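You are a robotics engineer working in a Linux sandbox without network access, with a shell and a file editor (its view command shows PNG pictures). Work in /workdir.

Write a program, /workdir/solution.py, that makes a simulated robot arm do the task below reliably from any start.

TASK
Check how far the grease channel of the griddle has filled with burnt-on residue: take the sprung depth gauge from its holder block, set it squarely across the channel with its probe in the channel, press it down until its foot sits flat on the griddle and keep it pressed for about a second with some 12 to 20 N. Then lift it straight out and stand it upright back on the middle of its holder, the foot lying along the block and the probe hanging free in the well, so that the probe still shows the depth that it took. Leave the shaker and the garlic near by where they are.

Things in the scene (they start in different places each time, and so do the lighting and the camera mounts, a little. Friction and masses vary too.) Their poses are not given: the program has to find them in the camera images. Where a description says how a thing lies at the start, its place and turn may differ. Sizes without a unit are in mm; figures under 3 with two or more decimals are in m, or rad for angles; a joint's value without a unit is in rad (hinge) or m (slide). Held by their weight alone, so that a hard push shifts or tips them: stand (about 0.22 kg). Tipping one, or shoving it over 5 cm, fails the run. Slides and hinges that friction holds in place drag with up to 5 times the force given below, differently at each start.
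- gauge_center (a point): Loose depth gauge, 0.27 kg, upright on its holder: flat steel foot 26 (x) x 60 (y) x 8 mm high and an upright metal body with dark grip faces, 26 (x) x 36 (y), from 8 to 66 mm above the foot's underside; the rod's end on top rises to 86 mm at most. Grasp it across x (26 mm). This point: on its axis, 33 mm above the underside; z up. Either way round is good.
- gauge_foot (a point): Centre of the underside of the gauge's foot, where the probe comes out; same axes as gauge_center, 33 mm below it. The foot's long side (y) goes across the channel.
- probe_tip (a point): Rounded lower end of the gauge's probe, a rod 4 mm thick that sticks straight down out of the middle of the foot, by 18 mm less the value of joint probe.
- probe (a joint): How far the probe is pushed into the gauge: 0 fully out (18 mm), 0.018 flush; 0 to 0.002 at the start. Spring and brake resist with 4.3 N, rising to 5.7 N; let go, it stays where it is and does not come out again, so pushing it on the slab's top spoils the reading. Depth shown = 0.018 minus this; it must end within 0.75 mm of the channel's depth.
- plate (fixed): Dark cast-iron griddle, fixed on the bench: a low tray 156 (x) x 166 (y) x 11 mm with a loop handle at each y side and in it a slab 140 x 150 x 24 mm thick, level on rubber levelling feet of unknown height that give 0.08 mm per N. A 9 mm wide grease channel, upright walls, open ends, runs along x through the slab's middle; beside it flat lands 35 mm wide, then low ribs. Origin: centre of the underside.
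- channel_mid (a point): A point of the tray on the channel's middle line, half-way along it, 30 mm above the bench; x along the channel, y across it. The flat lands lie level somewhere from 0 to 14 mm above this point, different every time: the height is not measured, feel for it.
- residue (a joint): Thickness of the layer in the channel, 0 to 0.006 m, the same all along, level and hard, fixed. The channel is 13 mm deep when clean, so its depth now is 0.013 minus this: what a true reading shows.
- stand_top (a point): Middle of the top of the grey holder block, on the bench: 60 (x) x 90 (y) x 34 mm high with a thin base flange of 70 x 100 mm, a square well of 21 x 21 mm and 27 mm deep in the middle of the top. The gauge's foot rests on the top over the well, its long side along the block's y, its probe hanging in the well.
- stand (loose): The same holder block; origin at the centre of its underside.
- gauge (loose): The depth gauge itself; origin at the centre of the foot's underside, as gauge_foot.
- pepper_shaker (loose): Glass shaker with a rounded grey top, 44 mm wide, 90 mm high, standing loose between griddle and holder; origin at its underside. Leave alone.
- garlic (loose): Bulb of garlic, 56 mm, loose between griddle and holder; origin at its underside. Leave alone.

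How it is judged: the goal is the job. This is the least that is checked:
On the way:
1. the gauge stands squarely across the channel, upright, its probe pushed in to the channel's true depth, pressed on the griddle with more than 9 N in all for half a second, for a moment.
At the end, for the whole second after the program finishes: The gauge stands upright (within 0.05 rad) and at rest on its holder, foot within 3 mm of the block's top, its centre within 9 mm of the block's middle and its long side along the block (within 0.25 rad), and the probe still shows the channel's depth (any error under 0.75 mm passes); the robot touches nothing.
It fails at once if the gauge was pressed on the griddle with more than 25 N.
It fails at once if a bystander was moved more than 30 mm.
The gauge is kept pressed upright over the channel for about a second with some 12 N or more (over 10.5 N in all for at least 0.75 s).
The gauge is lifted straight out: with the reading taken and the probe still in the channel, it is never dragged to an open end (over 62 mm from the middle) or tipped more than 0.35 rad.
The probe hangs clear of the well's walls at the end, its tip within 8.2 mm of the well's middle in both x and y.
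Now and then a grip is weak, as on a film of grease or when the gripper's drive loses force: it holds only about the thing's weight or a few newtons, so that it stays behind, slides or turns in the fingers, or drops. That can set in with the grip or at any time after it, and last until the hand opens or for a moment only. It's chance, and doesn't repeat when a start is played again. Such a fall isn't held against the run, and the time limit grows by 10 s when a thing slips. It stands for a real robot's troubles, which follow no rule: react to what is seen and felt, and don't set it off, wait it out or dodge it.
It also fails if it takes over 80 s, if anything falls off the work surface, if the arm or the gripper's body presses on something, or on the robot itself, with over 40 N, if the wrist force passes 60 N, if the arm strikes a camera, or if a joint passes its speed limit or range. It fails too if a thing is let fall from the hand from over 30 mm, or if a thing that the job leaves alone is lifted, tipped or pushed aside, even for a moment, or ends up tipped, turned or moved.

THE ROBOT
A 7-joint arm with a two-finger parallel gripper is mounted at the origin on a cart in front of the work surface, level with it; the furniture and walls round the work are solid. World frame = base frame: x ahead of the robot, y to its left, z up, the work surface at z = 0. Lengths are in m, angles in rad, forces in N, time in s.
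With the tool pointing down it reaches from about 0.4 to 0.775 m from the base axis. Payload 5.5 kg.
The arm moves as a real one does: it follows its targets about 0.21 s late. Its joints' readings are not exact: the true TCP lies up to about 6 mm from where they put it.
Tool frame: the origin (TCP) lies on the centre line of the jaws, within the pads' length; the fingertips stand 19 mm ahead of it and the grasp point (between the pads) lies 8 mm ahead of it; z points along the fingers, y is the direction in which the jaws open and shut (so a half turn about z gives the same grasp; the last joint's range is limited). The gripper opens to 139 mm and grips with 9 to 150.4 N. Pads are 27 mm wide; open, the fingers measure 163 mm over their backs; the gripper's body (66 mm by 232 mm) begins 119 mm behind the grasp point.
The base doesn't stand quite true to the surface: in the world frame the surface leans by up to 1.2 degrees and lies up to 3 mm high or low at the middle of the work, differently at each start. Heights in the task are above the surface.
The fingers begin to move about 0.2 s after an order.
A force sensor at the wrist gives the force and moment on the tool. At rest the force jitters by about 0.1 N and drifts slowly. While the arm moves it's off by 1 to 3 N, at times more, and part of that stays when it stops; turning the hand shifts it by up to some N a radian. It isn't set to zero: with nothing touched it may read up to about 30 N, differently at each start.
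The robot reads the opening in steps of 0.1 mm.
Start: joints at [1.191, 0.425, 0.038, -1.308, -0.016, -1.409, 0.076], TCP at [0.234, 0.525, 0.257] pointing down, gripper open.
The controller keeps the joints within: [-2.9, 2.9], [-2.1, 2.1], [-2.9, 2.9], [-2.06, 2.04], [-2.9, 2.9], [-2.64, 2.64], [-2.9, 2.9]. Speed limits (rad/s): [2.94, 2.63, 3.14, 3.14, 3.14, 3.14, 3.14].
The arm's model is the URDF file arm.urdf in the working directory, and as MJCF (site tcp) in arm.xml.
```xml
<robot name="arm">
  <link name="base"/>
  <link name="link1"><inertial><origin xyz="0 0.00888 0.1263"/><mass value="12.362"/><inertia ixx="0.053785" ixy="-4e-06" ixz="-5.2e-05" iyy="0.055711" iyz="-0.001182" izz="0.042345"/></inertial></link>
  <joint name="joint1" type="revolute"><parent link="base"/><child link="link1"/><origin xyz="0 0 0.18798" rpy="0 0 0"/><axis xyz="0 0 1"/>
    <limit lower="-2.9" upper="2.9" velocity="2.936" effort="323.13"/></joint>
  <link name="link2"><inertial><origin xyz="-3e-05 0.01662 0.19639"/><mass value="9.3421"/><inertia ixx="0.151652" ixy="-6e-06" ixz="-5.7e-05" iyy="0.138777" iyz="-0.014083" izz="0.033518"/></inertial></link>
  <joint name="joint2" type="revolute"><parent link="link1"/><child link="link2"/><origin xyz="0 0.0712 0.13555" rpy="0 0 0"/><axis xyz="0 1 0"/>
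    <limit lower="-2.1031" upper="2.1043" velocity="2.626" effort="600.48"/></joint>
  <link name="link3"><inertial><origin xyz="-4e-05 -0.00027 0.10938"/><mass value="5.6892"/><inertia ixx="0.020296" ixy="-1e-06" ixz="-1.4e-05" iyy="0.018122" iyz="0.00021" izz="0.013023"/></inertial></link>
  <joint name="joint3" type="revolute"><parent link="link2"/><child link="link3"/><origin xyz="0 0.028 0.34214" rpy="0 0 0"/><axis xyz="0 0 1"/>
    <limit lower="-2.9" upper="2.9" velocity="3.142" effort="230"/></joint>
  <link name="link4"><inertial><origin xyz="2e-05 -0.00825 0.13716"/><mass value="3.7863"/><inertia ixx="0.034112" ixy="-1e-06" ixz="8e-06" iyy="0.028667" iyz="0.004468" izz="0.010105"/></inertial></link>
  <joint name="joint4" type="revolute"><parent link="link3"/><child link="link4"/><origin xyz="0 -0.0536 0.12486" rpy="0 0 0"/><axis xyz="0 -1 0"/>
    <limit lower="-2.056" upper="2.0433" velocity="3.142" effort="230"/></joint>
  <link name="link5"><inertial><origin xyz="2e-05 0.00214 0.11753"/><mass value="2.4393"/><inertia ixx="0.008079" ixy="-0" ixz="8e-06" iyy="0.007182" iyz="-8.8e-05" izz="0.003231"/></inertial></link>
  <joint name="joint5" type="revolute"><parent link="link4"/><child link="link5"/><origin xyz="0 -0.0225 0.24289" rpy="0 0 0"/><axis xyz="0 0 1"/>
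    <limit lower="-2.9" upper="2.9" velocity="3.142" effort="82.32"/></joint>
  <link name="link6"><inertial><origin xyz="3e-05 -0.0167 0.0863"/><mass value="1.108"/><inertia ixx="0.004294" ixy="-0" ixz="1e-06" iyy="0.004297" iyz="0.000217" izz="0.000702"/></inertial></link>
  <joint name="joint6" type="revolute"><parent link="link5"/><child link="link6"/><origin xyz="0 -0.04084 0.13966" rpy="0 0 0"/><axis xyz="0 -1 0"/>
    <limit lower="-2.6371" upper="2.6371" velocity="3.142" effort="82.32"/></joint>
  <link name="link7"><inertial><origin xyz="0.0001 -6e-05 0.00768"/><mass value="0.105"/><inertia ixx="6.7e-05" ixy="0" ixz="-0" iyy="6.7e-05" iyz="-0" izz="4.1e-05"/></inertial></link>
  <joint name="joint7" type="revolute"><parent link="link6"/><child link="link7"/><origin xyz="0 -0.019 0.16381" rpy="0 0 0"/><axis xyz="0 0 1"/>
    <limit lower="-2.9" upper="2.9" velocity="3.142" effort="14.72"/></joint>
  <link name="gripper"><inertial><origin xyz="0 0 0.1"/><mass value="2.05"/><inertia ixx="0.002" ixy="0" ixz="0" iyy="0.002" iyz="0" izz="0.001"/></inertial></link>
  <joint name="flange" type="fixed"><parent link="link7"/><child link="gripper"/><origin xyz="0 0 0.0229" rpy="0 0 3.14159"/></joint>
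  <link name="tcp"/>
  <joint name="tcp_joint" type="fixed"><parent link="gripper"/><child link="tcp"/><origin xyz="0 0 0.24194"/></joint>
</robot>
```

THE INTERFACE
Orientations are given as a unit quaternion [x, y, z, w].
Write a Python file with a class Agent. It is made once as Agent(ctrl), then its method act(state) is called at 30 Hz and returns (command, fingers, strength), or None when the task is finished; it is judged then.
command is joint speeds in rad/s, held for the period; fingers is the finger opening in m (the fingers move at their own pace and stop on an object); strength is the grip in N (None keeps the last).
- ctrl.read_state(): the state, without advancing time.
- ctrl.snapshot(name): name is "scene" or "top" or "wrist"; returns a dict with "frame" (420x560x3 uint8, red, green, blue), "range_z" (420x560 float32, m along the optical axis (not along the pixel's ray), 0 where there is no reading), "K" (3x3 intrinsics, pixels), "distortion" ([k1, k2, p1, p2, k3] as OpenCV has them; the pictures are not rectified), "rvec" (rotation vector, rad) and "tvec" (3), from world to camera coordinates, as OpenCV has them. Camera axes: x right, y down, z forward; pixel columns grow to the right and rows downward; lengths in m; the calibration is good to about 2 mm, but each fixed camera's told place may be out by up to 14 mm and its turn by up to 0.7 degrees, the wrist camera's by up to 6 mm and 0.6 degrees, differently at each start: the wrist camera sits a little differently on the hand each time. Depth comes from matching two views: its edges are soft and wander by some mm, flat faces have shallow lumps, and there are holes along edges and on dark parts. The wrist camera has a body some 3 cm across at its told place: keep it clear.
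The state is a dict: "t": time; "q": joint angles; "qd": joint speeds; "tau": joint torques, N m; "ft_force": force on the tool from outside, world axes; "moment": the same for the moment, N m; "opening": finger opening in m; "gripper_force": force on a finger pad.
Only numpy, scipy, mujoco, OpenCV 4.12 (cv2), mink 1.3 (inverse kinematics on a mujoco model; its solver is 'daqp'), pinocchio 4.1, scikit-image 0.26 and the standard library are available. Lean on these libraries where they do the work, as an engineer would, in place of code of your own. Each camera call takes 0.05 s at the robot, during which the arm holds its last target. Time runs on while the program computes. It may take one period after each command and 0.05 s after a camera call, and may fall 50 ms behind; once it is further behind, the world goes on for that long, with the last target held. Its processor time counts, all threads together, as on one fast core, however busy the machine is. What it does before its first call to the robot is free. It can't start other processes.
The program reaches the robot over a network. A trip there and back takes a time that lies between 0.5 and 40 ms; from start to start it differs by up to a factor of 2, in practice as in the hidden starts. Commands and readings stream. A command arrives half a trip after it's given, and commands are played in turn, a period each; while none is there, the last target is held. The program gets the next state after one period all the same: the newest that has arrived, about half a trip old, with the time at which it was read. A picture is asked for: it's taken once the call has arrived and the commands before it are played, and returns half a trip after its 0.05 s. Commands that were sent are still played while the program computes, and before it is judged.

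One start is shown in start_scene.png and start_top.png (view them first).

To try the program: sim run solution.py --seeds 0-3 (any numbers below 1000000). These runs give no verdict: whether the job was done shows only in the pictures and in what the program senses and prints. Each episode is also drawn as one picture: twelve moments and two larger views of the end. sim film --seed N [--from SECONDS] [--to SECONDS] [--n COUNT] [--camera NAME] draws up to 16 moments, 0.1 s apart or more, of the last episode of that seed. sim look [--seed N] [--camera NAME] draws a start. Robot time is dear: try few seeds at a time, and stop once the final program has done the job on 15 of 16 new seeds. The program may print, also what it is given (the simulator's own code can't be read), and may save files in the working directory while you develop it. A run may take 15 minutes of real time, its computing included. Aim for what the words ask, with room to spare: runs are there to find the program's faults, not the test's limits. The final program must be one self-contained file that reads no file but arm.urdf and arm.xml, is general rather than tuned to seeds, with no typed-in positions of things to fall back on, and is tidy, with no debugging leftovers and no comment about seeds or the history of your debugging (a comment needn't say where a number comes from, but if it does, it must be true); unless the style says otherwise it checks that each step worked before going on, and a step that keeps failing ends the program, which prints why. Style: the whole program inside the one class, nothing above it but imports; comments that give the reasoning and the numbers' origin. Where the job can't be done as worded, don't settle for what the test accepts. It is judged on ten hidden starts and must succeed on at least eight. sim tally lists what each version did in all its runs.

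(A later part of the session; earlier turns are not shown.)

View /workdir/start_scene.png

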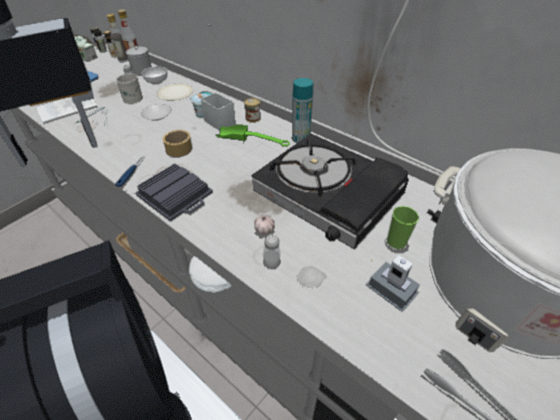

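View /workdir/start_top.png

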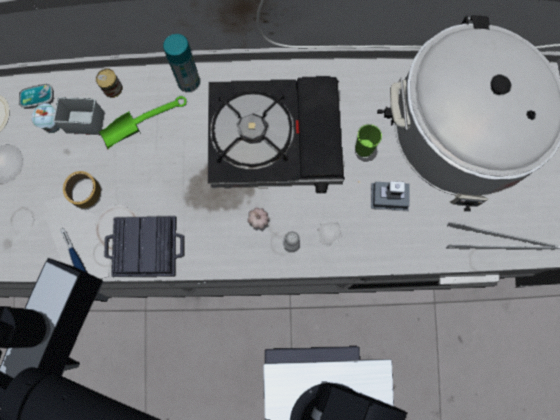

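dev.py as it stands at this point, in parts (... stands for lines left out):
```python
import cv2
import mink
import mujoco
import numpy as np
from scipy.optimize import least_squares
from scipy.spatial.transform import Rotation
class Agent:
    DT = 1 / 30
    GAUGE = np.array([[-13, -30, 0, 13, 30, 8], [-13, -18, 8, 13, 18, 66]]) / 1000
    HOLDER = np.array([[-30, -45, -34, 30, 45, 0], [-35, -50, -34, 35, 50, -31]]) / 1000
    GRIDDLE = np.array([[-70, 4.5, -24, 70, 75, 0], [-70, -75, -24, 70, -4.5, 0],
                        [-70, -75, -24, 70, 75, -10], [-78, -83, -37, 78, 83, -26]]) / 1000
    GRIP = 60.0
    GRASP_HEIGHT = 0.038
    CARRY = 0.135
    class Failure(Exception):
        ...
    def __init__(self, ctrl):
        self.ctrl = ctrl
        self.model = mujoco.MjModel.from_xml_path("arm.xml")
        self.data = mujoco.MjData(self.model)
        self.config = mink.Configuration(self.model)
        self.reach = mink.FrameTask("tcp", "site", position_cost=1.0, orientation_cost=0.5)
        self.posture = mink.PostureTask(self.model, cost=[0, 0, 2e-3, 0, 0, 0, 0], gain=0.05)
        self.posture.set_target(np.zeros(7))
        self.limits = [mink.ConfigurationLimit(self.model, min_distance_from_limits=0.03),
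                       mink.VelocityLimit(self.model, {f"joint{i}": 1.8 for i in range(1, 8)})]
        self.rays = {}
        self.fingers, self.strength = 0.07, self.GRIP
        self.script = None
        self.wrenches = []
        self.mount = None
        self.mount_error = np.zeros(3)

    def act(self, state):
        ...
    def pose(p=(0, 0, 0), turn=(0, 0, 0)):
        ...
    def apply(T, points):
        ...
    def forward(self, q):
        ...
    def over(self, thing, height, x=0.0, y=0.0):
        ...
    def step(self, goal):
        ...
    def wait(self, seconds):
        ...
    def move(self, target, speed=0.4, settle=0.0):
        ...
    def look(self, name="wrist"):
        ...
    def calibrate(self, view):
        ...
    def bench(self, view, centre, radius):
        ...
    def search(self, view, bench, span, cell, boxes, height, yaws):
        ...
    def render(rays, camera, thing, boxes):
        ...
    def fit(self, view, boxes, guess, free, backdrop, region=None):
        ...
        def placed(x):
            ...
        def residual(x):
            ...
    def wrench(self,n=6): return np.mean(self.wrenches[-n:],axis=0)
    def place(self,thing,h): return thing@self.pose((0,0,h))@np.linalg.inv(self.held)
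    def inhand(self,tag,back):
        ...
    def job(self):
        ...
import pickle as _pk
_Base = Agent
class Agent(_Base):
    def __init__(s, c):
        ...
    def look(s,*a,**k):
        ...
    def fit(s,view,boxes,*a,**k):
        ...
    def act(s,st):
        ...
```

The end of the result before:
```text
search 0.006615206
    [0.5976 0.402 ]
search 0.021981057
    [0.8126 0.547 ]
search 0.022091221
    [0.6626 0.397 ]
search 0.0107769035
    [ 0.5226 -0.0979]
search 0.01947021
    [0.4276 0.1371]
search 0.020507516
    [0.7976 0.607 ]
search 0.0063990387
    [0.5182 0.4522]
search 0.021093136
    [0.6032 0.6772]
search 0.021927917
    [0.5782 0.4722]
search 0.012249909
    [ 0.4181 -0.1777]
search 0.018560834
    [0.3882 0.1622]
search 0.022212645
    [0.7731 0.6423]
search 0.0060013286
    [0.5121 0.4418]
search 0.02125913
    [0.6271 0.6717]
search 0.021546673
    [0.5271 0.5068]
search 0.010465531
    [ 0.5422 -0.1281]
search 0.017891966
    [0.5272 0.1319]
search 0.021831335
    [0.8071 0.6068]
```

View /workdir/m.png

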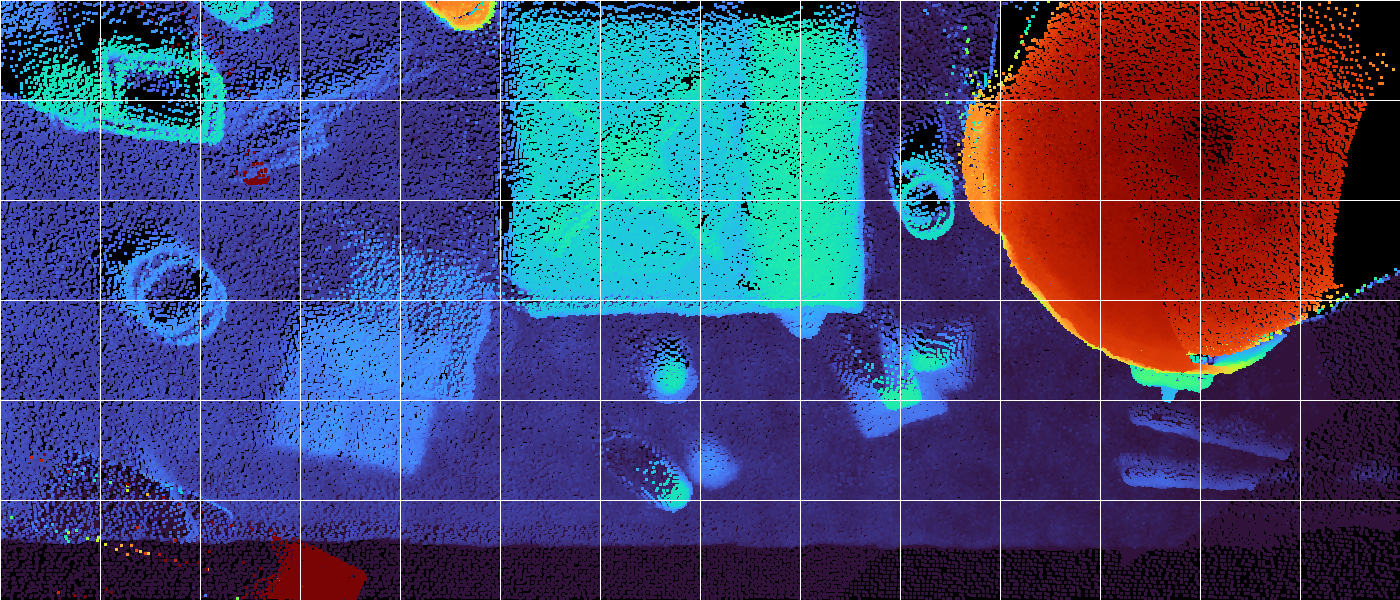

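```bash
cd /workdir; rm pics/look_*; for s in $(seq 10 57); do sim look --seed $s --camera top; done > looks.txt; python -c "
import cv2,numpy as np
im=[]
for i,l in enumerate(open('looks.txt')):
  a=cv2.imread(l.split()[-1])[80:280,290:520].copy(); cv2.putText(a,str(i+10),(2,195),0,.6,(0,0,255),2); im.append(a)
cv2.imwrite('m.png',np.vstack([np.hstack(im[i:i+8]) for i in range(0,48,8)]))"
```

View /workdir/m.png

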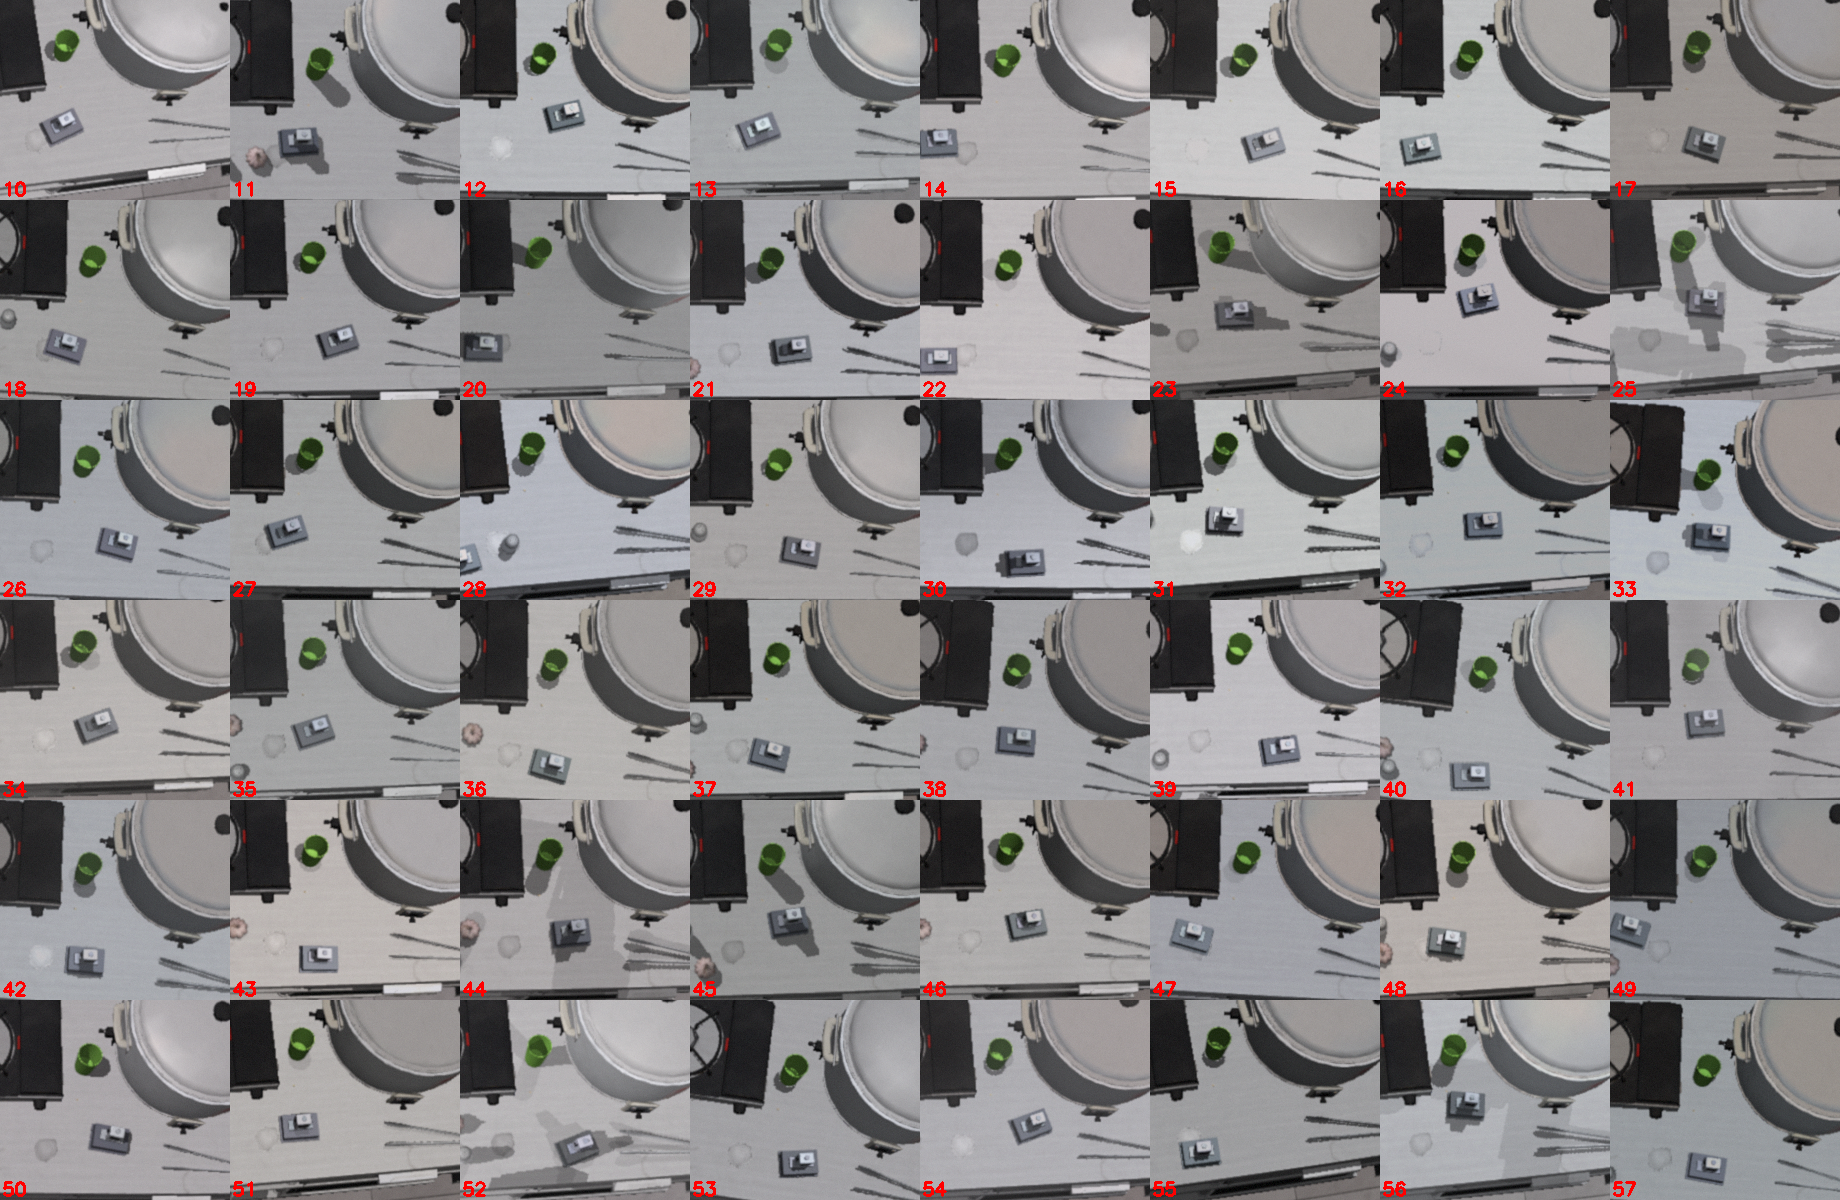

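```bash
cd /workdir; python -c "
import cv2,numpy as np
L=[l.split()[-1] for l in open('looks.txt')]
im=[cv2.imread(L[i-10])[60:300,40:480] for i in (28,14,20,55,49,22,11,16,47,10,48,27,30,36,40,45)]
cv2.imwrite('m.png',np.vstack([np.hstack(im[i:i+4]) for i in range(0,16,4)]))"
```

View /workdir/m.png

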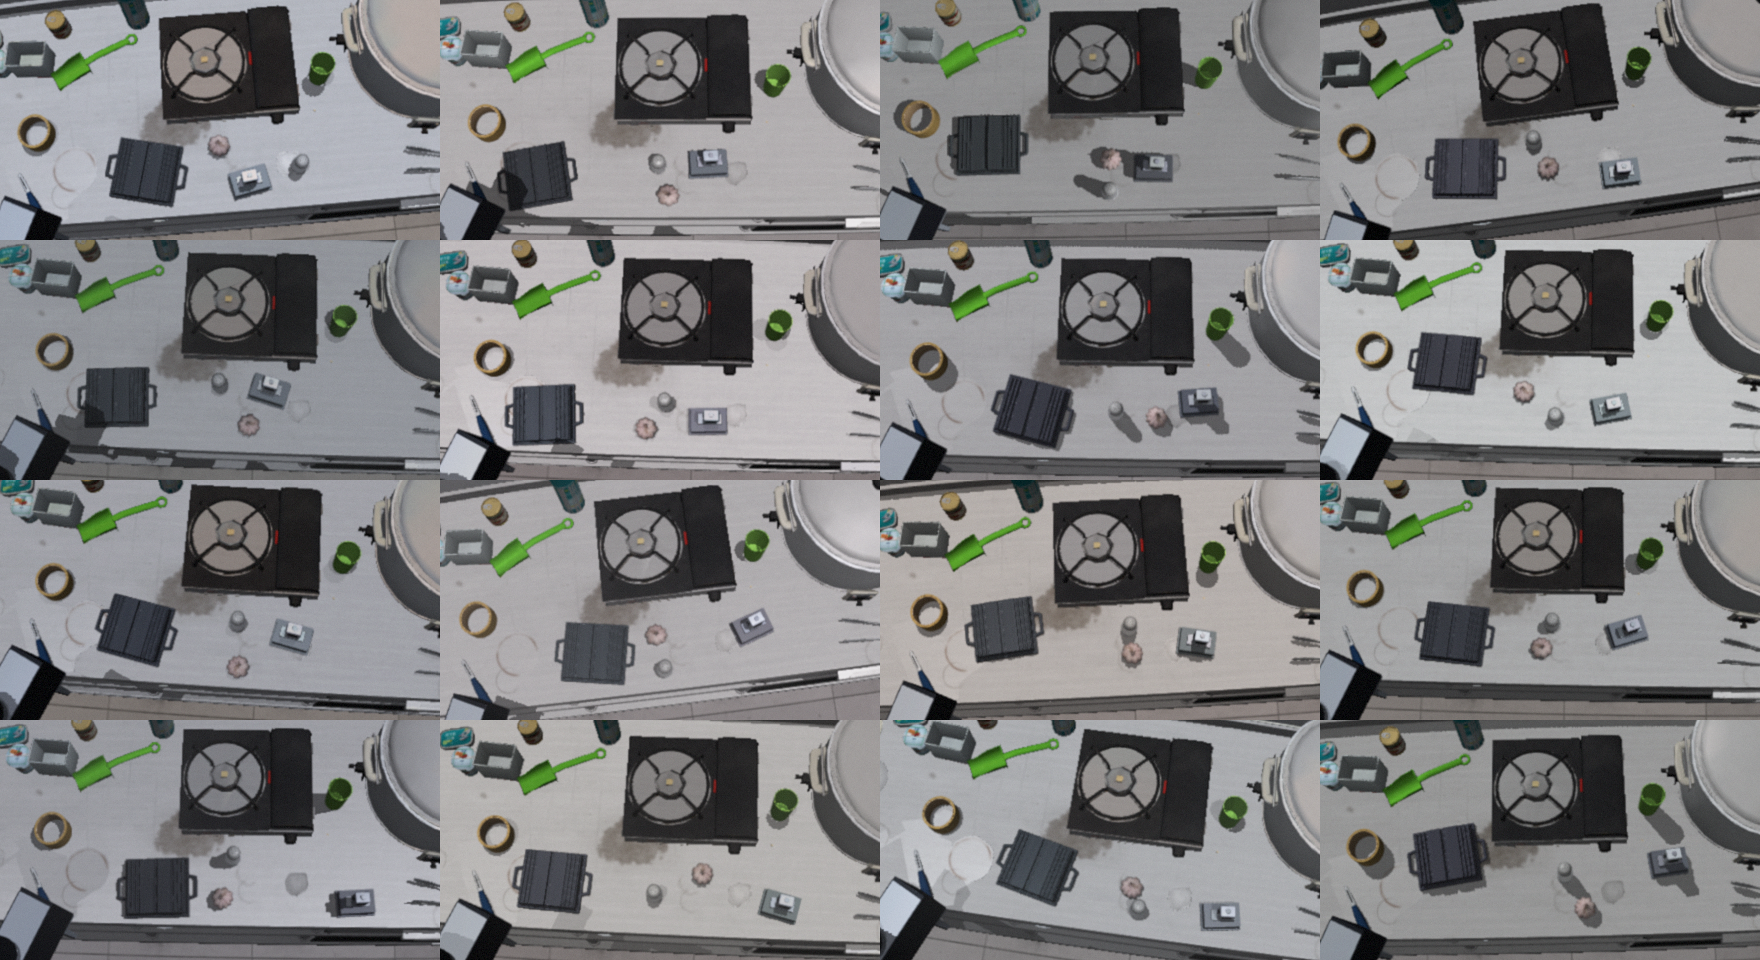

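```bash
cd /workdir; cat > solution.py <<'E'
import cv2
import mink
import mujoco
import numpy as np
from numpy.linalg import inv, norm
from scipy.optimize import least_squares
from scipy.spatial.transform import Rotation


class Agent:
    """Takes the depth of the griddle's channel with the gauge and puts the gauge back.

    The top camera only tells where to look. Gauge, holder and channel are then all measured
    with the wrist camera from close by, so that its errors and the arm's nearly cancel.
    The steps are generators that yield one joint command a period. Poses are 4x4 matrices.
    """

    DT = 1 / 30

    # Shapes as boxes (low corner, high corner), sizes from the task. Origins: the middle of the
    # foot's underside, of the holder's top, and of the channel at the level of the lands. So the
    # gauge, standing rightly on either, has that thing's pose. The channel is drawn half filled.
    GAUGE = np.array([[-13, -30, 0, 13, 30, 8], [-13, -18, 8, 13, 18, 66]]) / 1000
    HOLDER = np.array([[-30, -45, -34, 30, 45, 0], [-35, -50, -34, 35, 50, -31]]) / 1000
    GRIDDLE = np.array([[-70, 4.5, -24, 70, 75, 0], [-70, -75, -24, 70, -4.5, 0],
                        [-70, -75, -24, 70, 75, -10], [-78, -83, -37, 78, 83, -26]]) / 1000
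    LANDS = np.array([[-75, -25, 0, 75, 25, 0]]) / 1000  # the part of the griddle without ribs
    BENCH = np.array([[-1.0, -1.0, -1.0, 1.0, 1.0, 0.0]])
    HOLDER_HEIGHT, LAND_HEIGHT = 0.034, 0.037  # the lands are 30 to 44 mm above the bench

    OPEN = 0.056          # 15 mm beside the gauge, yet hardly wider than the holder
    GRIP, HARD_GRIP = 50.0, 150.0
    GRASP_HEIGHT = 0.038  # TCP over the foot's underside: room for the gauge to slide either way
    CARRY = 0.115         # foot over holder or lands: the probe clears the 90 mm shaker by 37 mm
    HOVER = 0.024         # foot over holder or lands with the 18 mm probe still free
    PRESS = 16.0          # the middle of the 12 to 20 N asked for
    SENSOR = np.array([0, 0, -0.24194])  # the flange in the tool frame, from the arm's model
    TRIES = 4

    class Failure(Exception):
        """A step that cannot be completed."""

    def __init__(self, ctrl):
        self.ctrl = ctrl
        self.model = mujoco.MjModel.from_xml_path("arm.xml")
        self.data = mujoco.MjData(self.model)
        self.config = mink.Configuration(self.model)
        self.reach = mink.FrameTask("tcp", "site", position_cost=1.0, orientation_cost=0.5)
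        # The spare joint keeps the elbow up, away from the bench and the scene camera.
        self.elbow = mink.PostureTask(self.model, cost=[0, 0, 2e-3, 0, 0, 0, 0], gain=0.05)
        self.elbow.set_target(np.zeros(7))
        self.limits = [mink.ConfigurationLimit(self.model, min_distance_from_limits=0.03),
                       mink.VelocityLimit(self.model, {f"joint{i}": 1.8 for i in range(1, 8)})]
        self.script = self.job()
        self.fingers, self.strength = self.OPEN, self.GRIP
        self.state = self.hand = self.goal = None
        self.wrenches = []
        self.rays = {}
        self.mount = None        # the wrist camera in the tool frame, as told
        self.mount_error = 0.0   # its error along the jaws
        self.holder = self.griddle = None  # each a dict: pose, boxes, bench
        self.lean = 0.0          # of the hand about the jaws' axis, when grasping
        self.held = None         # the gauge in the tool frame
        self.seen = None         # the same as the camera sees it, with that view's bias

    def act(self, state):
        self.state = state
        self.hand = self.forward(state["q"])
        self.wrenches.append(np.r_[state["ft_force"], state["moment"]])
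        if self.goal is None:
            self.config.update(np.array(state["q"]))
            self.goal = self.hand
        try:
            speeds = next(self.script)
        except self.Failure as why:
            self.say(f"giving up: {why}")
            return None
        except StopIteration:
            return None
        # A fading pad force is the one warning of a slip that comes early enough to act on.
        if self.held is not None and state["gripper_force"] < 0.7 * self.GRIP:
            self.strength = self.HARD_GRIP
        return speeds, self.fingers, self.strength

    def say(self, text):
        print(f"{self.state['t']:5.1f} s  {text}")

    # ---------------------------------------------------------------- the job

    def job(self):
        gauge = yield from self.survey()
        yield from self.grasp(gauge, self.holder)
        yield from self.lift(self.holder)
        yield from self.carry(self.griddle)
        yield from self.enter_channel()
        yield from self.take_reading()
        yield from self.lift(self.griddle)
        yield from self.carry(self.holder)
        yield from self.put_back()

    def survey(self):
        """Find griddle and holder; return the gauge's pose, with the hand above it."""
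        top = self.look("top")
        # The search covers the bench from 0.32 to 0.84 m ahead, a little more than the arm's reach.
        bench, span = self.bench_plane(top, (0.58, 0.0), 0.5), (0.26, 0.7)
        loaded = np.r_[self.HOLDER, self.GAUGE]
        griddle = self.search(top, bench, span, 0.005, self.GRIDDLE, self.LAND_HEIGHT, 0, range(-45, 45, 10))
        rough = self.search(top, bench, span, 0.005, loaded, self.HOLDER_HEIGHT, 0, range(-90, 90, 15))

        for _ in range(self.TRIES):
            yield from self.move(self.over(griddle, 0.15), settle=0.4)
            self.calibrate(self.look())
            view = self.look()
            bench, fits = self.bench_plane(view, griddle[:2, 3], 0.2), []
            # The slab is nearly square: only the channel tells which way it lies.
            yaw = self.yaw(griddle)
            for option in (yaw, yaw - np.copysign(np.pi / 2, yaw)):
                guess = self.search(view, bench, (0.14, 0.14), 0.003, self.GRIDDLE, self.LAND_HEIGHT,
                                    option, (-6, 0, 6))
                fits.append(self.fit(view, self.GRIDDLE, guess, [(bench, self.BENCH)], region=self.LANDS))
            griddle, score = max(fits, key=lambda found: found[1])
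            if score > 0.85:
                break
        else:
            raise self.Failure("the griddle's channel is not to be seen")
        self.griddle = dict(pose=griddle, boxes=self.GRIDDLE, bench=bench)

        holder = rough
        for _ in range(self.TRIES):
            yield from self.move(self.over(holder, 0.15), speed=0.5, settle=0.4)
            view = self.look()
            bench = self.bench_plane(view, holder[:2, 3], 0.2)
            guess = self.search(view, bench, (0.1, 0.1), 0.003, loaded, self.HOLDER_HEIGHT,
                                self.yaw(holder), range(-24, 25, 6))
            holder, score = self.fit(view, self.HOLDER, guess, [(bench, self.BENCH), (guess, self.GAUGE)])
            self.holder = dict(pose=holder, boxes=self.HOLDER, bench=bench)
            gauge, gauge_score = self.fit(view, self.GAUGE, holder, self.backdrop(self.holder))
            if min(score, gauge_score) > 0.8:
                break
        else:
            raise self.Failure("the gauge is not to be seen on its holder")
        # Having seen the holder with both cameras, shift the top camera's points to agree.
        self.lean = self.clear_lean(gauge, top["points"] + holder[:3, 3] - rough[:3, 3])
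        yield from self.move(self.grasp_pose(gauge, 0.075))
        return gauge

    def grasp(self, gauge, site):
        """Grip the gauge, which stands on site at about the given pose."""
        for _ in range(self.TRIES):
            yield from self.release()
            yield from self.move(self.grasp_pose(gauge), speed=0.15, settle=0.4)
            found, score = self.fit(self.look(), self.GAUGE, gauge, self.backdrop(site))
            if score < 0.75:
                continue
            off_centre, gauge = abs((inv(self.hand) @ found)[1, 3]), found
            if off_centre > 0.002:  # closing would drag the probe sideways
                continue
            yield from self.close()
            if not self.holding():
                continue
            # The pads square and centre the gauge; along them it stays where it stood.
            self.held = inv(self.grasp_pose(np.eye(4)))
            self.held[[0, 2], 3] = (inv(self.hand) @ gauge)[[0, 2], 3]
            self.seen, score = self.fit_in_hand(self.look(), self.held, site)
            if score > 0.75:
                return
        raise self.Failure("cannot get hold of the gauge")

    def lift(self, site):
        """Draw the gauge straight up. If it lags behind, stand it down and grip it anew."""
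        for _ in range(self.TRIES):
            start = self.goal @ self.held
            # At the first stop the probe is still inside, so a slip there does no harm.
            for height in (0.005, 0.03):
                yield from self.move(self.placing(start, height), speed=0.05, settle=0.35)
                if self.slipped(self.look(), site):
                    break
            else:
                return
            yield from self.set_down(site)
            yield from self.grasp(self.standing(site), site)
        raise self.Failure("the gauge keeps slipping when lifted")

    def carry(self, site):
        """Bring the gauge over site, above the bystanders, and down to just over it."""
        here = self.goal @ self.held
        yield from self.move(self.pose((0, 0, self.CARRY - 0.03)) @ self.goal)
        yield from self.move(self.placing(site["pose"], self.CARRY), speed=0.45, settle=0.25)
        self.slipped(self.look(), site)
        for _ in range(self.TRIES):
            yield from self.move(self.placing(site["pose"], self.HOVER), speed=0.2, settle=0.45)
            view = self.look()
            if not self.slipped(view, site):
                break
        # Seen from here, past the gauge, the errors of arm and camera cancel best.
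        self.refresh(view, site)

    def enter_channel(self):
        """Lower the probe into the channel, making sure by feel that it has not met a land.

        The probe meets a land with the foot 16 to 18 mm up, the channel's floor at 11 mm or
        less. The true reading pushes it in at least 5 mm, so stopping at 14 mm spoils nothing.
        """
        centre = self.griddle["pose"]
        for shift in (0.0, 0.0, 0.003, -0.003):
            self.griddle["pose"] = aim = centre @ self.pose((0, shift, 0))
            yield from self.move(self.placing(aim, 0.02), speed=0.05, settle=0.5)
            self.zero = self.wrench(8)
            if not (yield from self.lower(aim, 0.014, 0.004, 2.5, settle=0.3)):
                return
            self.slipped(self.look(), self.griddle)
            if self.foot_height(self.griddle) < 0.013:  # it slid down into the channel
                return
            self.say("the probe touched beside the channel")
            yield from self.move(self.placing(aim, self.HOVER), speed=0.05, settle=0.4)
            self.refresh(self.look(), self.griddle)
            centre = self.griddle["pose"] if shift == 0 else centre
        raise self.Failure("the probe does not find the channel")

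    def take_reading(self):
        for _ in range(self.TRIES):
            done = yield from self.press()
            slipped = self.slipped(self.look(), self.griddle)
            if done and abs(self.foot_height(self.griddle)) < 0.002:
                if slipped:  # it stands safely now: start the way back with a sound grip
                    yield from self.regrip()
                return
            self.say("the press did not hold")
            yield from self.regrip()
        raise self.Failure("cannot press the foot flat on the griddle")

    def press(self):
        """Push the probe home and hold the foot flat with PRESS; return whether that worked."""
        aim = self.griddle["pose"]
        # The probe resists with under 6 N, so more is the foot. The arm runs on for about 0.3 s,
        # which at 3 mm/s into the feet's 12.5 N/mm adds at most 11 N.
        yield from self.lower(aim, 0.0012, 0.003, 7.5)
        gauge = self.goal @ self.held
        bias, steady = 0.0, 0.0
        for _ in range(round(9 / self.DT)):
            force, roll = self.contact()
            if force < 6.5:
                # The probe alone gives no moment about the foot's middle: this is sensor error.
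                bias += 0.1 * (roll - bias)
            # An edge of the foot, 30 mm out, bears all but the probe's 5 N unless the foot is flat.
            roll -= bias
            flat = abs(roll) < 0.6 * 0.03 * (force - 5)
            turn = 0.05 * (roll - np.clip(roll, -0.05, 0.05)) if force > 8 else 0.0
            # A gain of 0.16 mm/s per N closes the loop in about 0.6 s, twice the arm's lag.
            speed = np.clip(1.6e-4 * (self.PRESS - force), -0.004, 0.0015)
            gauge = gauge @ self.pose((0, 0, -speed * self.DT), (turn * self.DT, 0, 0))
            yield self.step(gauge @ inv(self.held))
            steady = steady + self.DT if flat and abs(force - self.PRESS) < 2.5 else 0.0
            if steady > 1.2:
                self.say(f"pressed flat with {force:.1f} N")
                return True
            if self.foot_height(self.griddle) < -0.004:  # the hand slides down the gauge
                break
        return False

    def regrip(self):
        """Renew the grip on the gauge while its probe is in the channel."""
        if self.foot_height(self.griddle) < 0.003:
            yield from self.grasp(self.standing(self.griddle), self.griddle)
            yield from self.move(self.placing(self.griddle["pose"], 0.0), settle=0.3)
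            return
        # Standing on its probe it would topple, so open only a crack and only for a moment.
        self.fingers = self.state["opening"] + 0.008
        yield from self.wait(0.15)
        yield from self.close()
        self.slipped(self.look(), self.griddle)
        yield from self.move(self.placing(self.griddle["pose"], self.foot_height(self.griddle)),
                             speed=0.03, settle=0.3)

    def put_back(self):
        for _ in range(self.TRIES):
            yield from self.set_down(self.holder)
            gauge = self.standing(self.holder)
            yield from self.release()
            yield from self.move(self.goal @ self.pose((0, 0, -0.07)), speed=0.15, settle=0.4)
            view = self.look()
            gauge, score = self.fit(view, self.GAUGE, gauge, self.backdrop(self.holder))
            self.refresh(view, self.holder, gauge)
            error = inv(self.holder["pose"]) @ gauge
            # Half of what is allowed, and the foot down on the block.
            if score > 0.8 and norm(error[:2, 3]) < 0.004 and abs(error[2, 3]) < 0.002 and abs(self.yaw(error)) < 0.12:
                self.say(f"done: the gauge stands {1000 * norm(error[:2, 3]):.1f} mm from the holder's middle")
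                return
            self.say("the gauge does not stand right on the holder")
            yield from self.grasp(gauge, self.holder)
            yield from self.move(self.placing(gauge, 0.004), speed=0.05)
        raise self.Failure("cannot stand the gauge on the middle of its holder")

    def set_down(self, site):
        """Lower the gauge until its foot is felt on site."""
        aim = site["pose"]
        for _ in range(self.TRIES):
            height = self.foot_height(site)
            if height < 0.001:
                return
            yield from self.move(self.placing(aim, height), speed=0.05, settle=0.35)
            self.zero = self.wrench(5)
            # 1.5 N is less than the gauge's weight, so it is felt even with no grip at all.
            if not (yield from self.lower(aim, 0.0025, 0.008, 2.0)):
                yield from self.lower(aim, -0.003, 0.0015, 1.5)
            yield from self.wait(0.3)
            self.slipped(self.look(), site)
            if self.foot_height(site) < 0.002:
                return
            yield from self.move(self.pose((0, 0, 0.004)) @ self.goal, speed=0.05, settle=0.3)
            self.refresh(self.look(), site)
        raise self.Failure("the gauge's foot does not come down")

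    # ---------------------------------------------------------------- hand and touch

    def release(self):
        self.held, self.fingers, self.strength = None, self.OPEN, self.GRIP
        for _ in range(round(2 / self.DT)):
            if self.state["opening"] > self.OPEN - 0.005:
                return
            yield self.step(self.goal)
        raise self.Failure("the fingers do not open")

    def close(self):
        self.fingers = 0.0
        yield from self.wait(0.7)  # 0.2 s to start, then travel and building up the force

    def holding(self):
        return abs(self.state["opening"] - 0.026) < 0.003

    def wrench(self, samples):
        return np.mean(self.wrenches[-samples:], axis=0)

    def contact(self):
        """Force up the gauge's axis, and moment about the foot's short axis, since zeroing."""
        force, moment = np.split(self.wrench(2) - self.zero, 2)
        gauge = self.hand @ self.held
        moment = moment - np.cross(gauge[:3, 3] - self.apply(self.hand, self.SENSOR), force)
        return force @ gauge[:3, 2], moment @ gauge[:3, 0]

    def lower(self, aim, end, speed, limit, settle=0.0):
        """Sink the foot to the height end over aim; return True on meeting the force limit."""
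        height = (inv(aim) @ self.goal @ self.held)[2, 3]
        while height > end or settle > 0:
            if self.contact()[0] > limit:
                return True
            if height <= end:
                settle -= self.DT
            else:
                height = max(end, height - speed * self.DT)
            yield self.step(self.placing(aim, height))
        return False

    def foot_height(self, site):
        return (inv(site["pose"]) @ self.hand @ self.held)[2, 3]

    def standing(self, site):
        """The held gauge's pose once it stands upright on site."""
        gauge = inv(site["pose"]) @ self.hand @ self.held
        return site["pose"] @ self.pose((*gauge[:2, 3], 0), (0, 0, self.yaw(gauge)))

    def clear_lean(self, gauge, points):
        """The least lean that keeps the gripper's wide body 25 mm from tall things, or the best."""
        points = points[points[:, 2] > 0.15]
        gaps = {}
        for lean in (0.0, 0.1, -0.1, 0.2, -0.2, 0.3):
            self.lean = lean
            # The body is 66 by 232 mm and reaches from 111 mm behind the TCP to the flange.
            local = self.apply(inv(self.grasp_pose(gauge)), points) - (0, 0, -0.176)
            distance = norm(np.maximum(abs(local) - (0.033, 0.116, 0.066), 0), axis=1)
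            gaps[lean] = np.sort(np.r_[distance, np.ones(10)])[9]  # a few stray points don't count
            if gaps[lean] > 0.025:
                break
        return max(gaps, key=gaps.get)

    # ---------------------------------------------------------------- poses and motion

    @staticmethod
    def pose(shift=(0, 0, 0), turn=(0, 0, 0)):
        T = np.eye(4)
        T[:3, :3], T[:3, 3] = Rotation.from_rotvec(turn).as_matrix(), shift
        return T

    @staticmethod
    def apply(T, points):
        return points @ T[:3, :3].T + T[:3, 3]

    @staticmethod
    def yaw(T):
        return np.arctan2(T[1, 0], T[0, 0])

    def over(self, thing, height):
        """The hand pointing down at thing, jaws along its x, the camera on its +y side."""
        return thing @ self.pose((0, 0, height), np.pi * np.sqrt([0.5, 0.5, 0]))

    def grasp_pose(self, gauge, above=0.0):
        return self.over(gauge, self.GRASP_HEIGHT + above) @ self.pose(turn=(0, -self.lean, 0))

    def placing(self, aim, height):
        """The hand's pose that puts the held gauge's foot at this height over aim."""
        return aim @ self.pose((0, 0, height)) @ inv(self.held)

    def forward(self, q):
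        self.data.qpos[:] = q
        mujoco.mj_kinematics(self.model, self.data)
        T = self.pose(self.data.site_xpos[0])
        T[:3, :3] = self.data.site_xmat[0].reshape(3, 3)
        return T

    def step(self, goal):
        """One period towards goal, solved from the commanded joints, since the real ones lag."""
        self.goal = goal
        self.reach.set_target(mink.SE3.from_matrix(goal))
        speeds = mink.solve_ik(self.config, [self.reach, self.elbow], self.DT, "daqp",
                               damping=1e-8, limits=self.limits)
        self.config.integrate_inplace(speeds, self.DT)
        return speeds

    def wait(self, seconds):
        for _ in range(round(seconds / self.DT)):
            yield self.step(self.goal)

    def move(self, target, speed=0.4, settle=0.0):
        """A straight minimum-jerk move, at most 0.8 m/s^2 and 1 rad/s."""
        start = self.goal
        shift = target[:3, 3] - start[:3, 3]
        turn = Rotation.from_matrix(target[:3, :3] @ start[:3, :3].T).as_rotvec()
        # Such a move peaks at 1.875 length/time in speed and 5.8 length/time^2 in acceleration.
        seconds = max(1.875 * norm(shift) / speed, np.sqrt(5.8 * norm(shift) / 0.8), 1.875 * norm(turn), 0.15)
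        for u in np.linspace(0, 1, int(seconds / self.DT) + 2)[1:]:
            s = u ** 3 * (10 - 15 * u + 6 * u * u)
            goal = self.pose(start[:3, 3] + s * shift, s * turn)
            goal[:3, :3] = goal[:3, :3] @ start[:3, :3]
            yield self.step(goal)
        yield from self.wait(settle)
        if norm(self.forward(self.config.q)[:3, 3] - target[:3, 3]) > 0.005:
            raise self.Failure("a pose is out of the arm's reach")

    # ---------------------------------------------------------------- seeing

    def look(self, name="wrist"):
        """A depth picture with its camera's pose and its world points, the gripper masked out."""
        shot = self.ctrl.snapshot(name)
        K, depth = np.array(shot["K"]), shot["range_z"]
        if name not in self.rays:
            pixels = np.dstack(np.meshgrid(np.arange(depth.shape[1]), np.arange(depth.shape[0])))
            flat = cv2.undistortPoints(pixels.reshape(-1, 1, 2).astype(np.float32), K, np.array(shot["distortion"]))
            self.rays[name] = np.dstack([flat.reshape(pixels.shape), np.ones_like(depth)])
        camera = inv(self.pose(np.ravel(shot["tvec"]), np.ravel(shot["rvec"])))
        view = dict(rays=self.rays[name], depth=depth, K=K, valid=depth > 0)
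        local = view["rays"] * depth[..., None]
        if name == "wrist":
            if self.mount is None:
                self.mount = inv(self.hand) @ camera
            mount = self.pose((0, -self.mount_error, 0)) @ self.mount
            view["hand"] = camera @ inv(self.mount)
            camera = view["hand"] @ mount
            view["tool_points"] = self.apply(mount, local)
            x, y, z = np.moveaxis(view["tool_points"], 2, 0)
            fingers = (z < 0.025) & (abs(x) < 0.03) & (abs(y) > self.state["opening"] / 2 + 0.001)
            gripper = (fingers | (z < -0.07)) & view["valid"]
            view["valid"] &= cv2.dilate(gripper.astype(np.uint8), np.ones((5, 5))) == 0
        view["camera"] = camera
        view["points"] = self.apply(camera, local[view["valid"]])
        return view

    def calibrate(self, view):
        """Correct the wrist camera's place so that the open pads appear evenly about the TCP."""
        x, y, z = view["tool_points"][view["depth"] > 0].T
        y = y[(z > -0.045) & (z < 0) & (abs(x) < 0.005)]
        left, right = (y[abs(y - side * self.state["opening"] / 2) < 0.015] for side in (1, -1))
        if min(len(left), len(right)) > 20:
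            # The inner quartile is on the pad; the rest trails off behind the finger.
            self.mount_error += (np.percentile(left, 25) + np.percentile(right, 75)) / 2

    def bench_plane(self, view, centre, radius):
        """A pose on the bench at centre with z along the bench's normal."""
        P = view["points"][::7]
        # Nearer than 0.33 m is the robot's own cart.
        P = P[(norm(P[:, :2] - centre, axis=1) < radius) & (P[:, 0] > 0.33) & (abs(P[:, 2]) < 0.04)]
        if len(P) < 200:
            raise self.Failure("the bench is not to be seen")
        A = np.c_[P[:, :2] - centre, np.ones(len(P))]
        plane = np.array([0, 0, np.percentile(P[:, 2], 25)])
        for tolerance in (0.015, 0.01, 0.006, 0.004, 0.003):
            near = abs(A @ plane - P[:, 2]) < tolerance
            plane = np.linalg.lstsq(A[near], P[near, 2], rcond=None)[0]
        return self.pose((*centre, plane[2]), (plane[1], -plane[0], 0))

    def search(self, view, bench, span, cell, boxes, height, yaw, degrees):
        """Rough pose: slide the shape's relief, turned by yaw + degrees, over a height map."""
        P = self.apply(inv(bench), view["points"])
        P = P[(abs(P[:, :2]) < span).all(1) & (P[:, 2] > -0.03)]
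        shape = (2 * np.array(span) / cell).astype(int) + 1
        index = np.ravel_multi_index(((P[:, :2] + span) / cell).astype(int).T, shape)
        count = np.bincount(index, minlength=shape.prod()).reshape(shape)
        total = np.bincount(index, np.clip(P[:, 2], 0, 0.15), shape.prod()).reshape(shape)
        heights, seen = total / np.maximum(count, 1), count > 0
        extent = boxes[:, 3:5].max(0) + 0.015  # with a rim of bare bench
        n = int(norm(extent) / cell)
        u, v = np.mgrid[-n:n + 1, -n:n + 1] * cell

        def slide(image, kernel):
            return cv2.filter2D(np.float32(image), -1, np.float32(kernel), borderType=cv2.BORDER_CONSTANT)

        found = []
        for angle in yaw + np.radians(degrees):
            x, y = u * np.cos(angle) + v * np.sin(angle), v * np.cos(angle) - u * np.sin(angle)
            relief = np.max([((x > b[0]) & (y > b[1]) & (x < b[3]) & (y < b[4])) * (b[5] + height)
                             for b in boxes], axis=0)
            window = (abs(x) < extent[0]) & (abs(y) < extent[1])
            cover = slide(seen, window)
            squares = slide(heights ** 2, window) - 2 * slide(heights, relief) + slide(seen, relief ** 2)
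            error = np.where(cover > 0.55 * window.sum(), squares / np.maximum(cover, 1), np.inf)
            place = (np.array(np.unravel_index(error.argmin(), shape)) + 0.5) * cell - span
            found.append((error.min(), *place, angle))
        _, x, y, angle = min(found)
        return bench @ self.pose((x, y, height), (0, 0, angle))

    @staticmethod
    def render(rays, camera, thing, boxes):
        """The depth picture of boxes at the pose thing; 1 m where they are missed."""
        T = np.float32(inv(thing) @ camera)
        per_metre = 1 / (T[:3, :3] @ rays.reshape(-1, 3).T + np.float32(1e-9))
        depth = np.ones(per_metre.shape[1], np.float32)
        for box in np.float32(boxes):
            a, b = ((corner - T[:3, 3])[:, None] * per_metre for corner in (box[:3], box[3:]))
            enter, leave = np.minimum(a, b).max(0), np.maximum(a, b).min(0)
            depth = np.where((enter < leave) & (enter > 0), np.minimum(depth, enter), depth)
        return depth.reshape(rays.shape[:2])

    def fit(self, view, boxes, guess, backdrop, free=(0, 1, 2, 5), region=None):
        """Fine pose: adjust guess until the rendered shape matches the measured depth.

        free picks from x, y, z and the turns about them. Returns the pose and the share of the
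        shape's pixels that agree. Depth is used, not colour, because of the hard shadows.
        """
        camera, free = view["camera"], list(free)
        corners = np.array([(x, y, z) for b in (boxes if region is None else region)
                            for x in b[0::3] for y in b[1::3] for z in b[2::3]])
        pixels = self.apply(inv(camera) @ guess, corners) @ view["K"].T
        pixels = (pixels[:, :2] / pixels[:, 2:]).astype(int)
        (u0, v0), (u1, v1) = np.maximum([pixels.min(0) - 10, pixels.max(0) + 10], 0)
        rays, depth, valid = (view[key][v0:v1, u0:u1].copy() for key in ("rays", "depth", "valid"))
        if valid.sum() < 500:
            return guess, 0.0

        def blur(image):  # about as soft as the camera's own edges
            return cv2.GaussianBlur(np.float32(image), (0, 0), 1.5)

        def placed(x):
            # The unknowns stay near 1, which makes the solver's relative steps absolute ones,
            # and turns count as movement at the foot's end, 1/30 m out.
            change = np.zeros(6)
            change[free] = x - 1
            return guess @ self.pose(change[:3], 30 * change[3:])

        def residual(x):
            model = np.minimum(behind, self.render(rays, camera, placed(x), boxes))
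            return (blur(model) - depth)[valid] * weight

        behind = np.min([self.render(rays, camera, *thing) for thing in backdrop], axis=0)
        # One unit of error is 1 mm on a face and one pixel across an edge.
        filled = blur(depth * valid) / np.maximum(blur(valid), 1e-6)
        weight = 1 / (0.001 + np.hypot(*np.gradient(filled)))[valid]
        x = np.ones(len(free))
        for step, scale in ((2e-3, 4.0), (6e-4, 1.5)):
            result = least_squares(residual, x, "3-point", loss="soft_l1", f_scale=scale,
                                   diff_step=step, xtol=3e-5, max_nfev=6)
            x = result.x
        own = (self.render(rays, camera, placed(x), boxes) < behind)[valid]
        return placed(x), np.mean(abs(result.fun[own]) < 2.5) if own.sum() > 200 else 0.0

    def backdrop(self, site):
        return [(site["bench"], self.BENCH), (site["pose"], site["boxes"])]

    def refresh(self, view, site, gauge=None):
        """Measure the pose of site again, past the gauge."""
        gauge = view["hand"] @ self.held if gauge is None else gauge
        found, score = self.fit(view, site["boxes"], site["pose"], [(site["bench"], self.BENCH), (gauge, self.GAUGE)],
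                                region=self.LANDS if site is self.griddle else None)
        if score > 0.85:
            site["pose"] = found

    def fit_in_hand(self, view, guess, site):
        """The gauge in the tool frame. Between the pads it can only slide and turn in their plane."""
        found, score = self.fit(view, self.GAUGE, view["hand"] @ guess, self.backdrop(site), free=(1, 2, 3))
        return inv(view["hand"]) @ found, score

    def slipped(self, view, site):
        """Whether the gauge has moved in the fingers; if so, note where it is now."""
        if not self.holding():
            raise self.Failure("the gauge fell out of the hand")
        found, score = self.fit_in_hand(view, self.seen, site)
        middle = self.pose((0, 0, self.GRASP_HEIGHT))
        for drop, turn in ((d, t) for t in (0, 0.35, -0.35) for d in (0.012, -0.012, 0.025, 0.038)):
            if score > 0.82:
                break
            guess = self.seen @ self.pose((0, 0, -drop)) @ middle @ self.pose(turn=(turn, 0, 0)) @ inv(middle)
            found, score = max((found, score), self.fit_in_hand(view, guess, site), key=lambda f: f[1])
        if score < 0.6:
            raise self.Failure("the gauge is not to be seen in the hand")
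        change = inv(self.seen @ middle) @ found @ middle
        shift, turn = norm(change[:3, 3]), np.arctan2(change[2, 1], change[1, 1])
        # Pictures of an unmoved gauge differ by about 0.5 mm and 1 degree.
        if shift < 0.0012 and abs(turn) < 0.035:
            return False
        self.say(f"the gauge slipped by {1000 * shift:.1f} mm and {np.degrees(turn):.1f} degrees")
        self.held, self.seen = found @ inv(self.seen) @ self.held, found
        self.strength = self.HARD_GRIP
        return True
E
sed -i 's/        self.wrenches = \[\]/        self.wrenches, self.zero = [], np.zeros(6)/; /here = self.goal @ self.held/d' solution.py
cat > wrap.py <<'E'


import pickle as _pk
_Base = Agent
class _Ctrl:
    def __init__(s,c): s.c=c
    def snapshot(s,n): s.last=s.c.snapshot(n); return s.last
class Agent(_Base):
    def __init__(s, c):
        super().__init__(_Ctrl(c)); s._log=[]; s._views=[]; s._low=0
    def look(s,*a,**k):
        v=super().look(*a,**k); s._views.append(dict(t=s.state['t'],st=s.state,shot=s.ctrl.last,camera=v['camera'],K=v['K'],hand=v.get('hand'),fits=[],held=s.held)); return v
    def fit(s,view,boxes,*a,**k):
        r=super().fit(view,boxes,*a,**k); s._views[-1]['fits'].append((r[0],boxes,r[1])); return r
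    def clear_lean(s,*a):
        r=super().clear_lean(*a)
        if r: print('lean',r)
        return r
    def press(s):
        rec=[]; g=super().press()
        while True:
            try: v=next(g)
            except StopIteration as e:
                r=np.array(rec); i=np.argmax(r[:,0]>2.5); j=np.argmax(r[:,0]>7.5)
                print('   press: probe h %.1f foot h %.1f end h %.1f  Fmax %.1f t>12 %.1f roll %.2f/%.2f turned %.2f deg Fy %.1f'%(r[i,2],r[j,2],r[-1,2],r[:,0].max(),(r[:,0]>12).sum()/30,r[max(j-12,0),1],r[-1,1],r[-1,3],r[-1,4]))
                return e.value
            T=inv(s.griddle['pose'])@s.goal@s.held
            rec.append((*s.contact(),1e3*s.foot_height(s.griddle),np.degrees(T[2,1]),(s.wrench(2)-s.zero)[:3]@s.griddle['pose'][:3,1])); yield v
    def act(s,st):
        try: r=super().act(st)
        except Exception:
            import traceback; print(traceback.format_exc()); r=None
        low=s.held is not None and st['gripper_force']<40
        if low and not s._low: print('   gf low at %.2f'%st['t'],st['gripper_force'])
        if s._low and not low: print('   gf back at %.2f'%st['t'],st['gripper_force'])
        s._low=low
        s._log.append((st,s.goal,s.hand,s.fingers))
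        if r is None or st['t']>78 and not getattr(s,'_saved',0):
            s._saved=1; n='r_%.4f'%s._log[0][0]['ft_force'][0]; print('log',n,'min score %.2f'%min(max(f[2] for f in v['fits']) for v in s._views if v['fits']))
            _pk.dump((s._log,s._views),open('d/'+n+'.pkl','wb'))
        return r
E
cat > go.sh <<'E'
cat solution.py wrap.py > dev.py; sim run dev.py --seeds $1 | grep -v -e 'drawn' -e 'printed:' | sed 's/(forces smoothed.*limit)//'
E
bash go.sh 12; bash go.sh 24-28
```

```text
seed 12: ran (44.95 s, 1.12 s of it while the program computed)
  peaks : {'wrist_N': 14.08, 'joint_speed': 0.44}
    lean 0.2
       gf low at 8.74 15.175809860229492
      9.3 s  the gauge slipped by 4.8 mm and 0.3 degrees
       gf back at 9.34 14.988485723733902
     16.7 s  the gauge slipped by 1.6 mm and -0.6 degrees
     18.2 s  the gauge slipped by 1.4 mm and 0.2 degrees
     29.1 s  pressed flat with 16.0 N
       press: probe h 5.1 foot h 0.0 end h -0.8  Fmax 16.2 t>12 1.6 roll -0.05/-0.13 turned -0.52 deg Fy 1.3
     43.6 s  done: the gauge stands 0.5 mm from the holder's middle
    log r_2.3001 min score 0.85
1 run
seed 24: ran (42.05 s, 1.55 s of it while the program computed)
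  peaks : {'wrist_N': 21.62, 'joint_speed': 0.4}
    lean 0.2
     25.9 s  pressed flat with 15.9 N
       press: probe h 7.5 foot h -0.6 end h -0.7  Fmax 24.1 t>12 2.1 roll -0.25/-0.26 turned -0.38 deg Fy 0.1
     40.5 s  done: the gauge stands 0.6 mm from the holder's middle
    log r_-0.7338 min score 0.91
seed 25: ran (43.21 s, 0.62 s of it while the program computed)
  peaks : {'wrist_N': 21.65, 'joint_speed': 0.31}
    lean 0.3
     13.7 s  the gauge slipped by 1.2 mm and -0.4 degrees
     15.1 s  the gauge slipped by 1.2 mm and -0.1 degrees
     27.5 s  pressed flat with 15.8 N
       press: probe h 5.7 foot h 0.8 end h 0.5  Fmax 24.9 t>12 3.4 roll 0.05/0.11 turned -0.55 deg Fy -0.6
     41.8 s  done: the gauge stands 0.8 mm from the holder's middle
    log r_0.6329 min score 0.86
seed 26: ran (39.46 s, 0.53 s of it while the program computed)
  peaks : {'wrist_N': 14.1, 'joint_speed': 0.41}
    lean 0.3
     24.1 s  pressed flat with 16.4 N
       press: probe h 6.7 foot h 0.1 end h 0.0  Fmax 16.6 t>12 1.3 roll -0.07/-0.04 turned 0.00 deg Fy 0.7
     29.4 s  the gauge slipped by 1.4 mm and 0.4 degrees
     31.9 s  the gauge slipped by 1.2 mm and -0.5 degrees
     38.1 s  giving up: the gauge's foot does not come down
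    log r_2.7588 min score 0.83
seed 27: ran (41.06 s, 0.97 s of it while the program computed)
  peaks : {'wrist_N': 13.88, 'joint_speed': 0.41}
     25.0 s  pressed flat with 16.4 N
       press: probe h 9.7 foot h 0.1 end h -0.7  Fmax 17.0 t>12 1.3 roll -0.06/-0.15 turned -0.25 deg Fy -0.1
     30.0 s  the gauge slipped by 1.5 mm and -0.1 degrees
     31.6 s  the gauge slipped by 1.6 mm and 0.0 degrees
     39.6 s  done: the gauge stands 2.6 mm from the holder's middle
    log r_-1.3855 min score 0.85
seed 28: ran (38.98 s, 0.8 s of it while the program computed)
  peaks : {'wrist_N': 14.25, 'joint_speed': 0.38}
     23.7 s  pressed flat with 15.9 N
       press: probe h 5.5 foot h -0.8 end h -0.9  Fmax 16.5 t>12 1.4 roll 0.04/0.04 turned -0.00 deg Fy -1.8
     37.5 s  done: the gauge stands 1.1 mm from the holder's middle
    log r_-4.6177 min score 0.90
5 run
```

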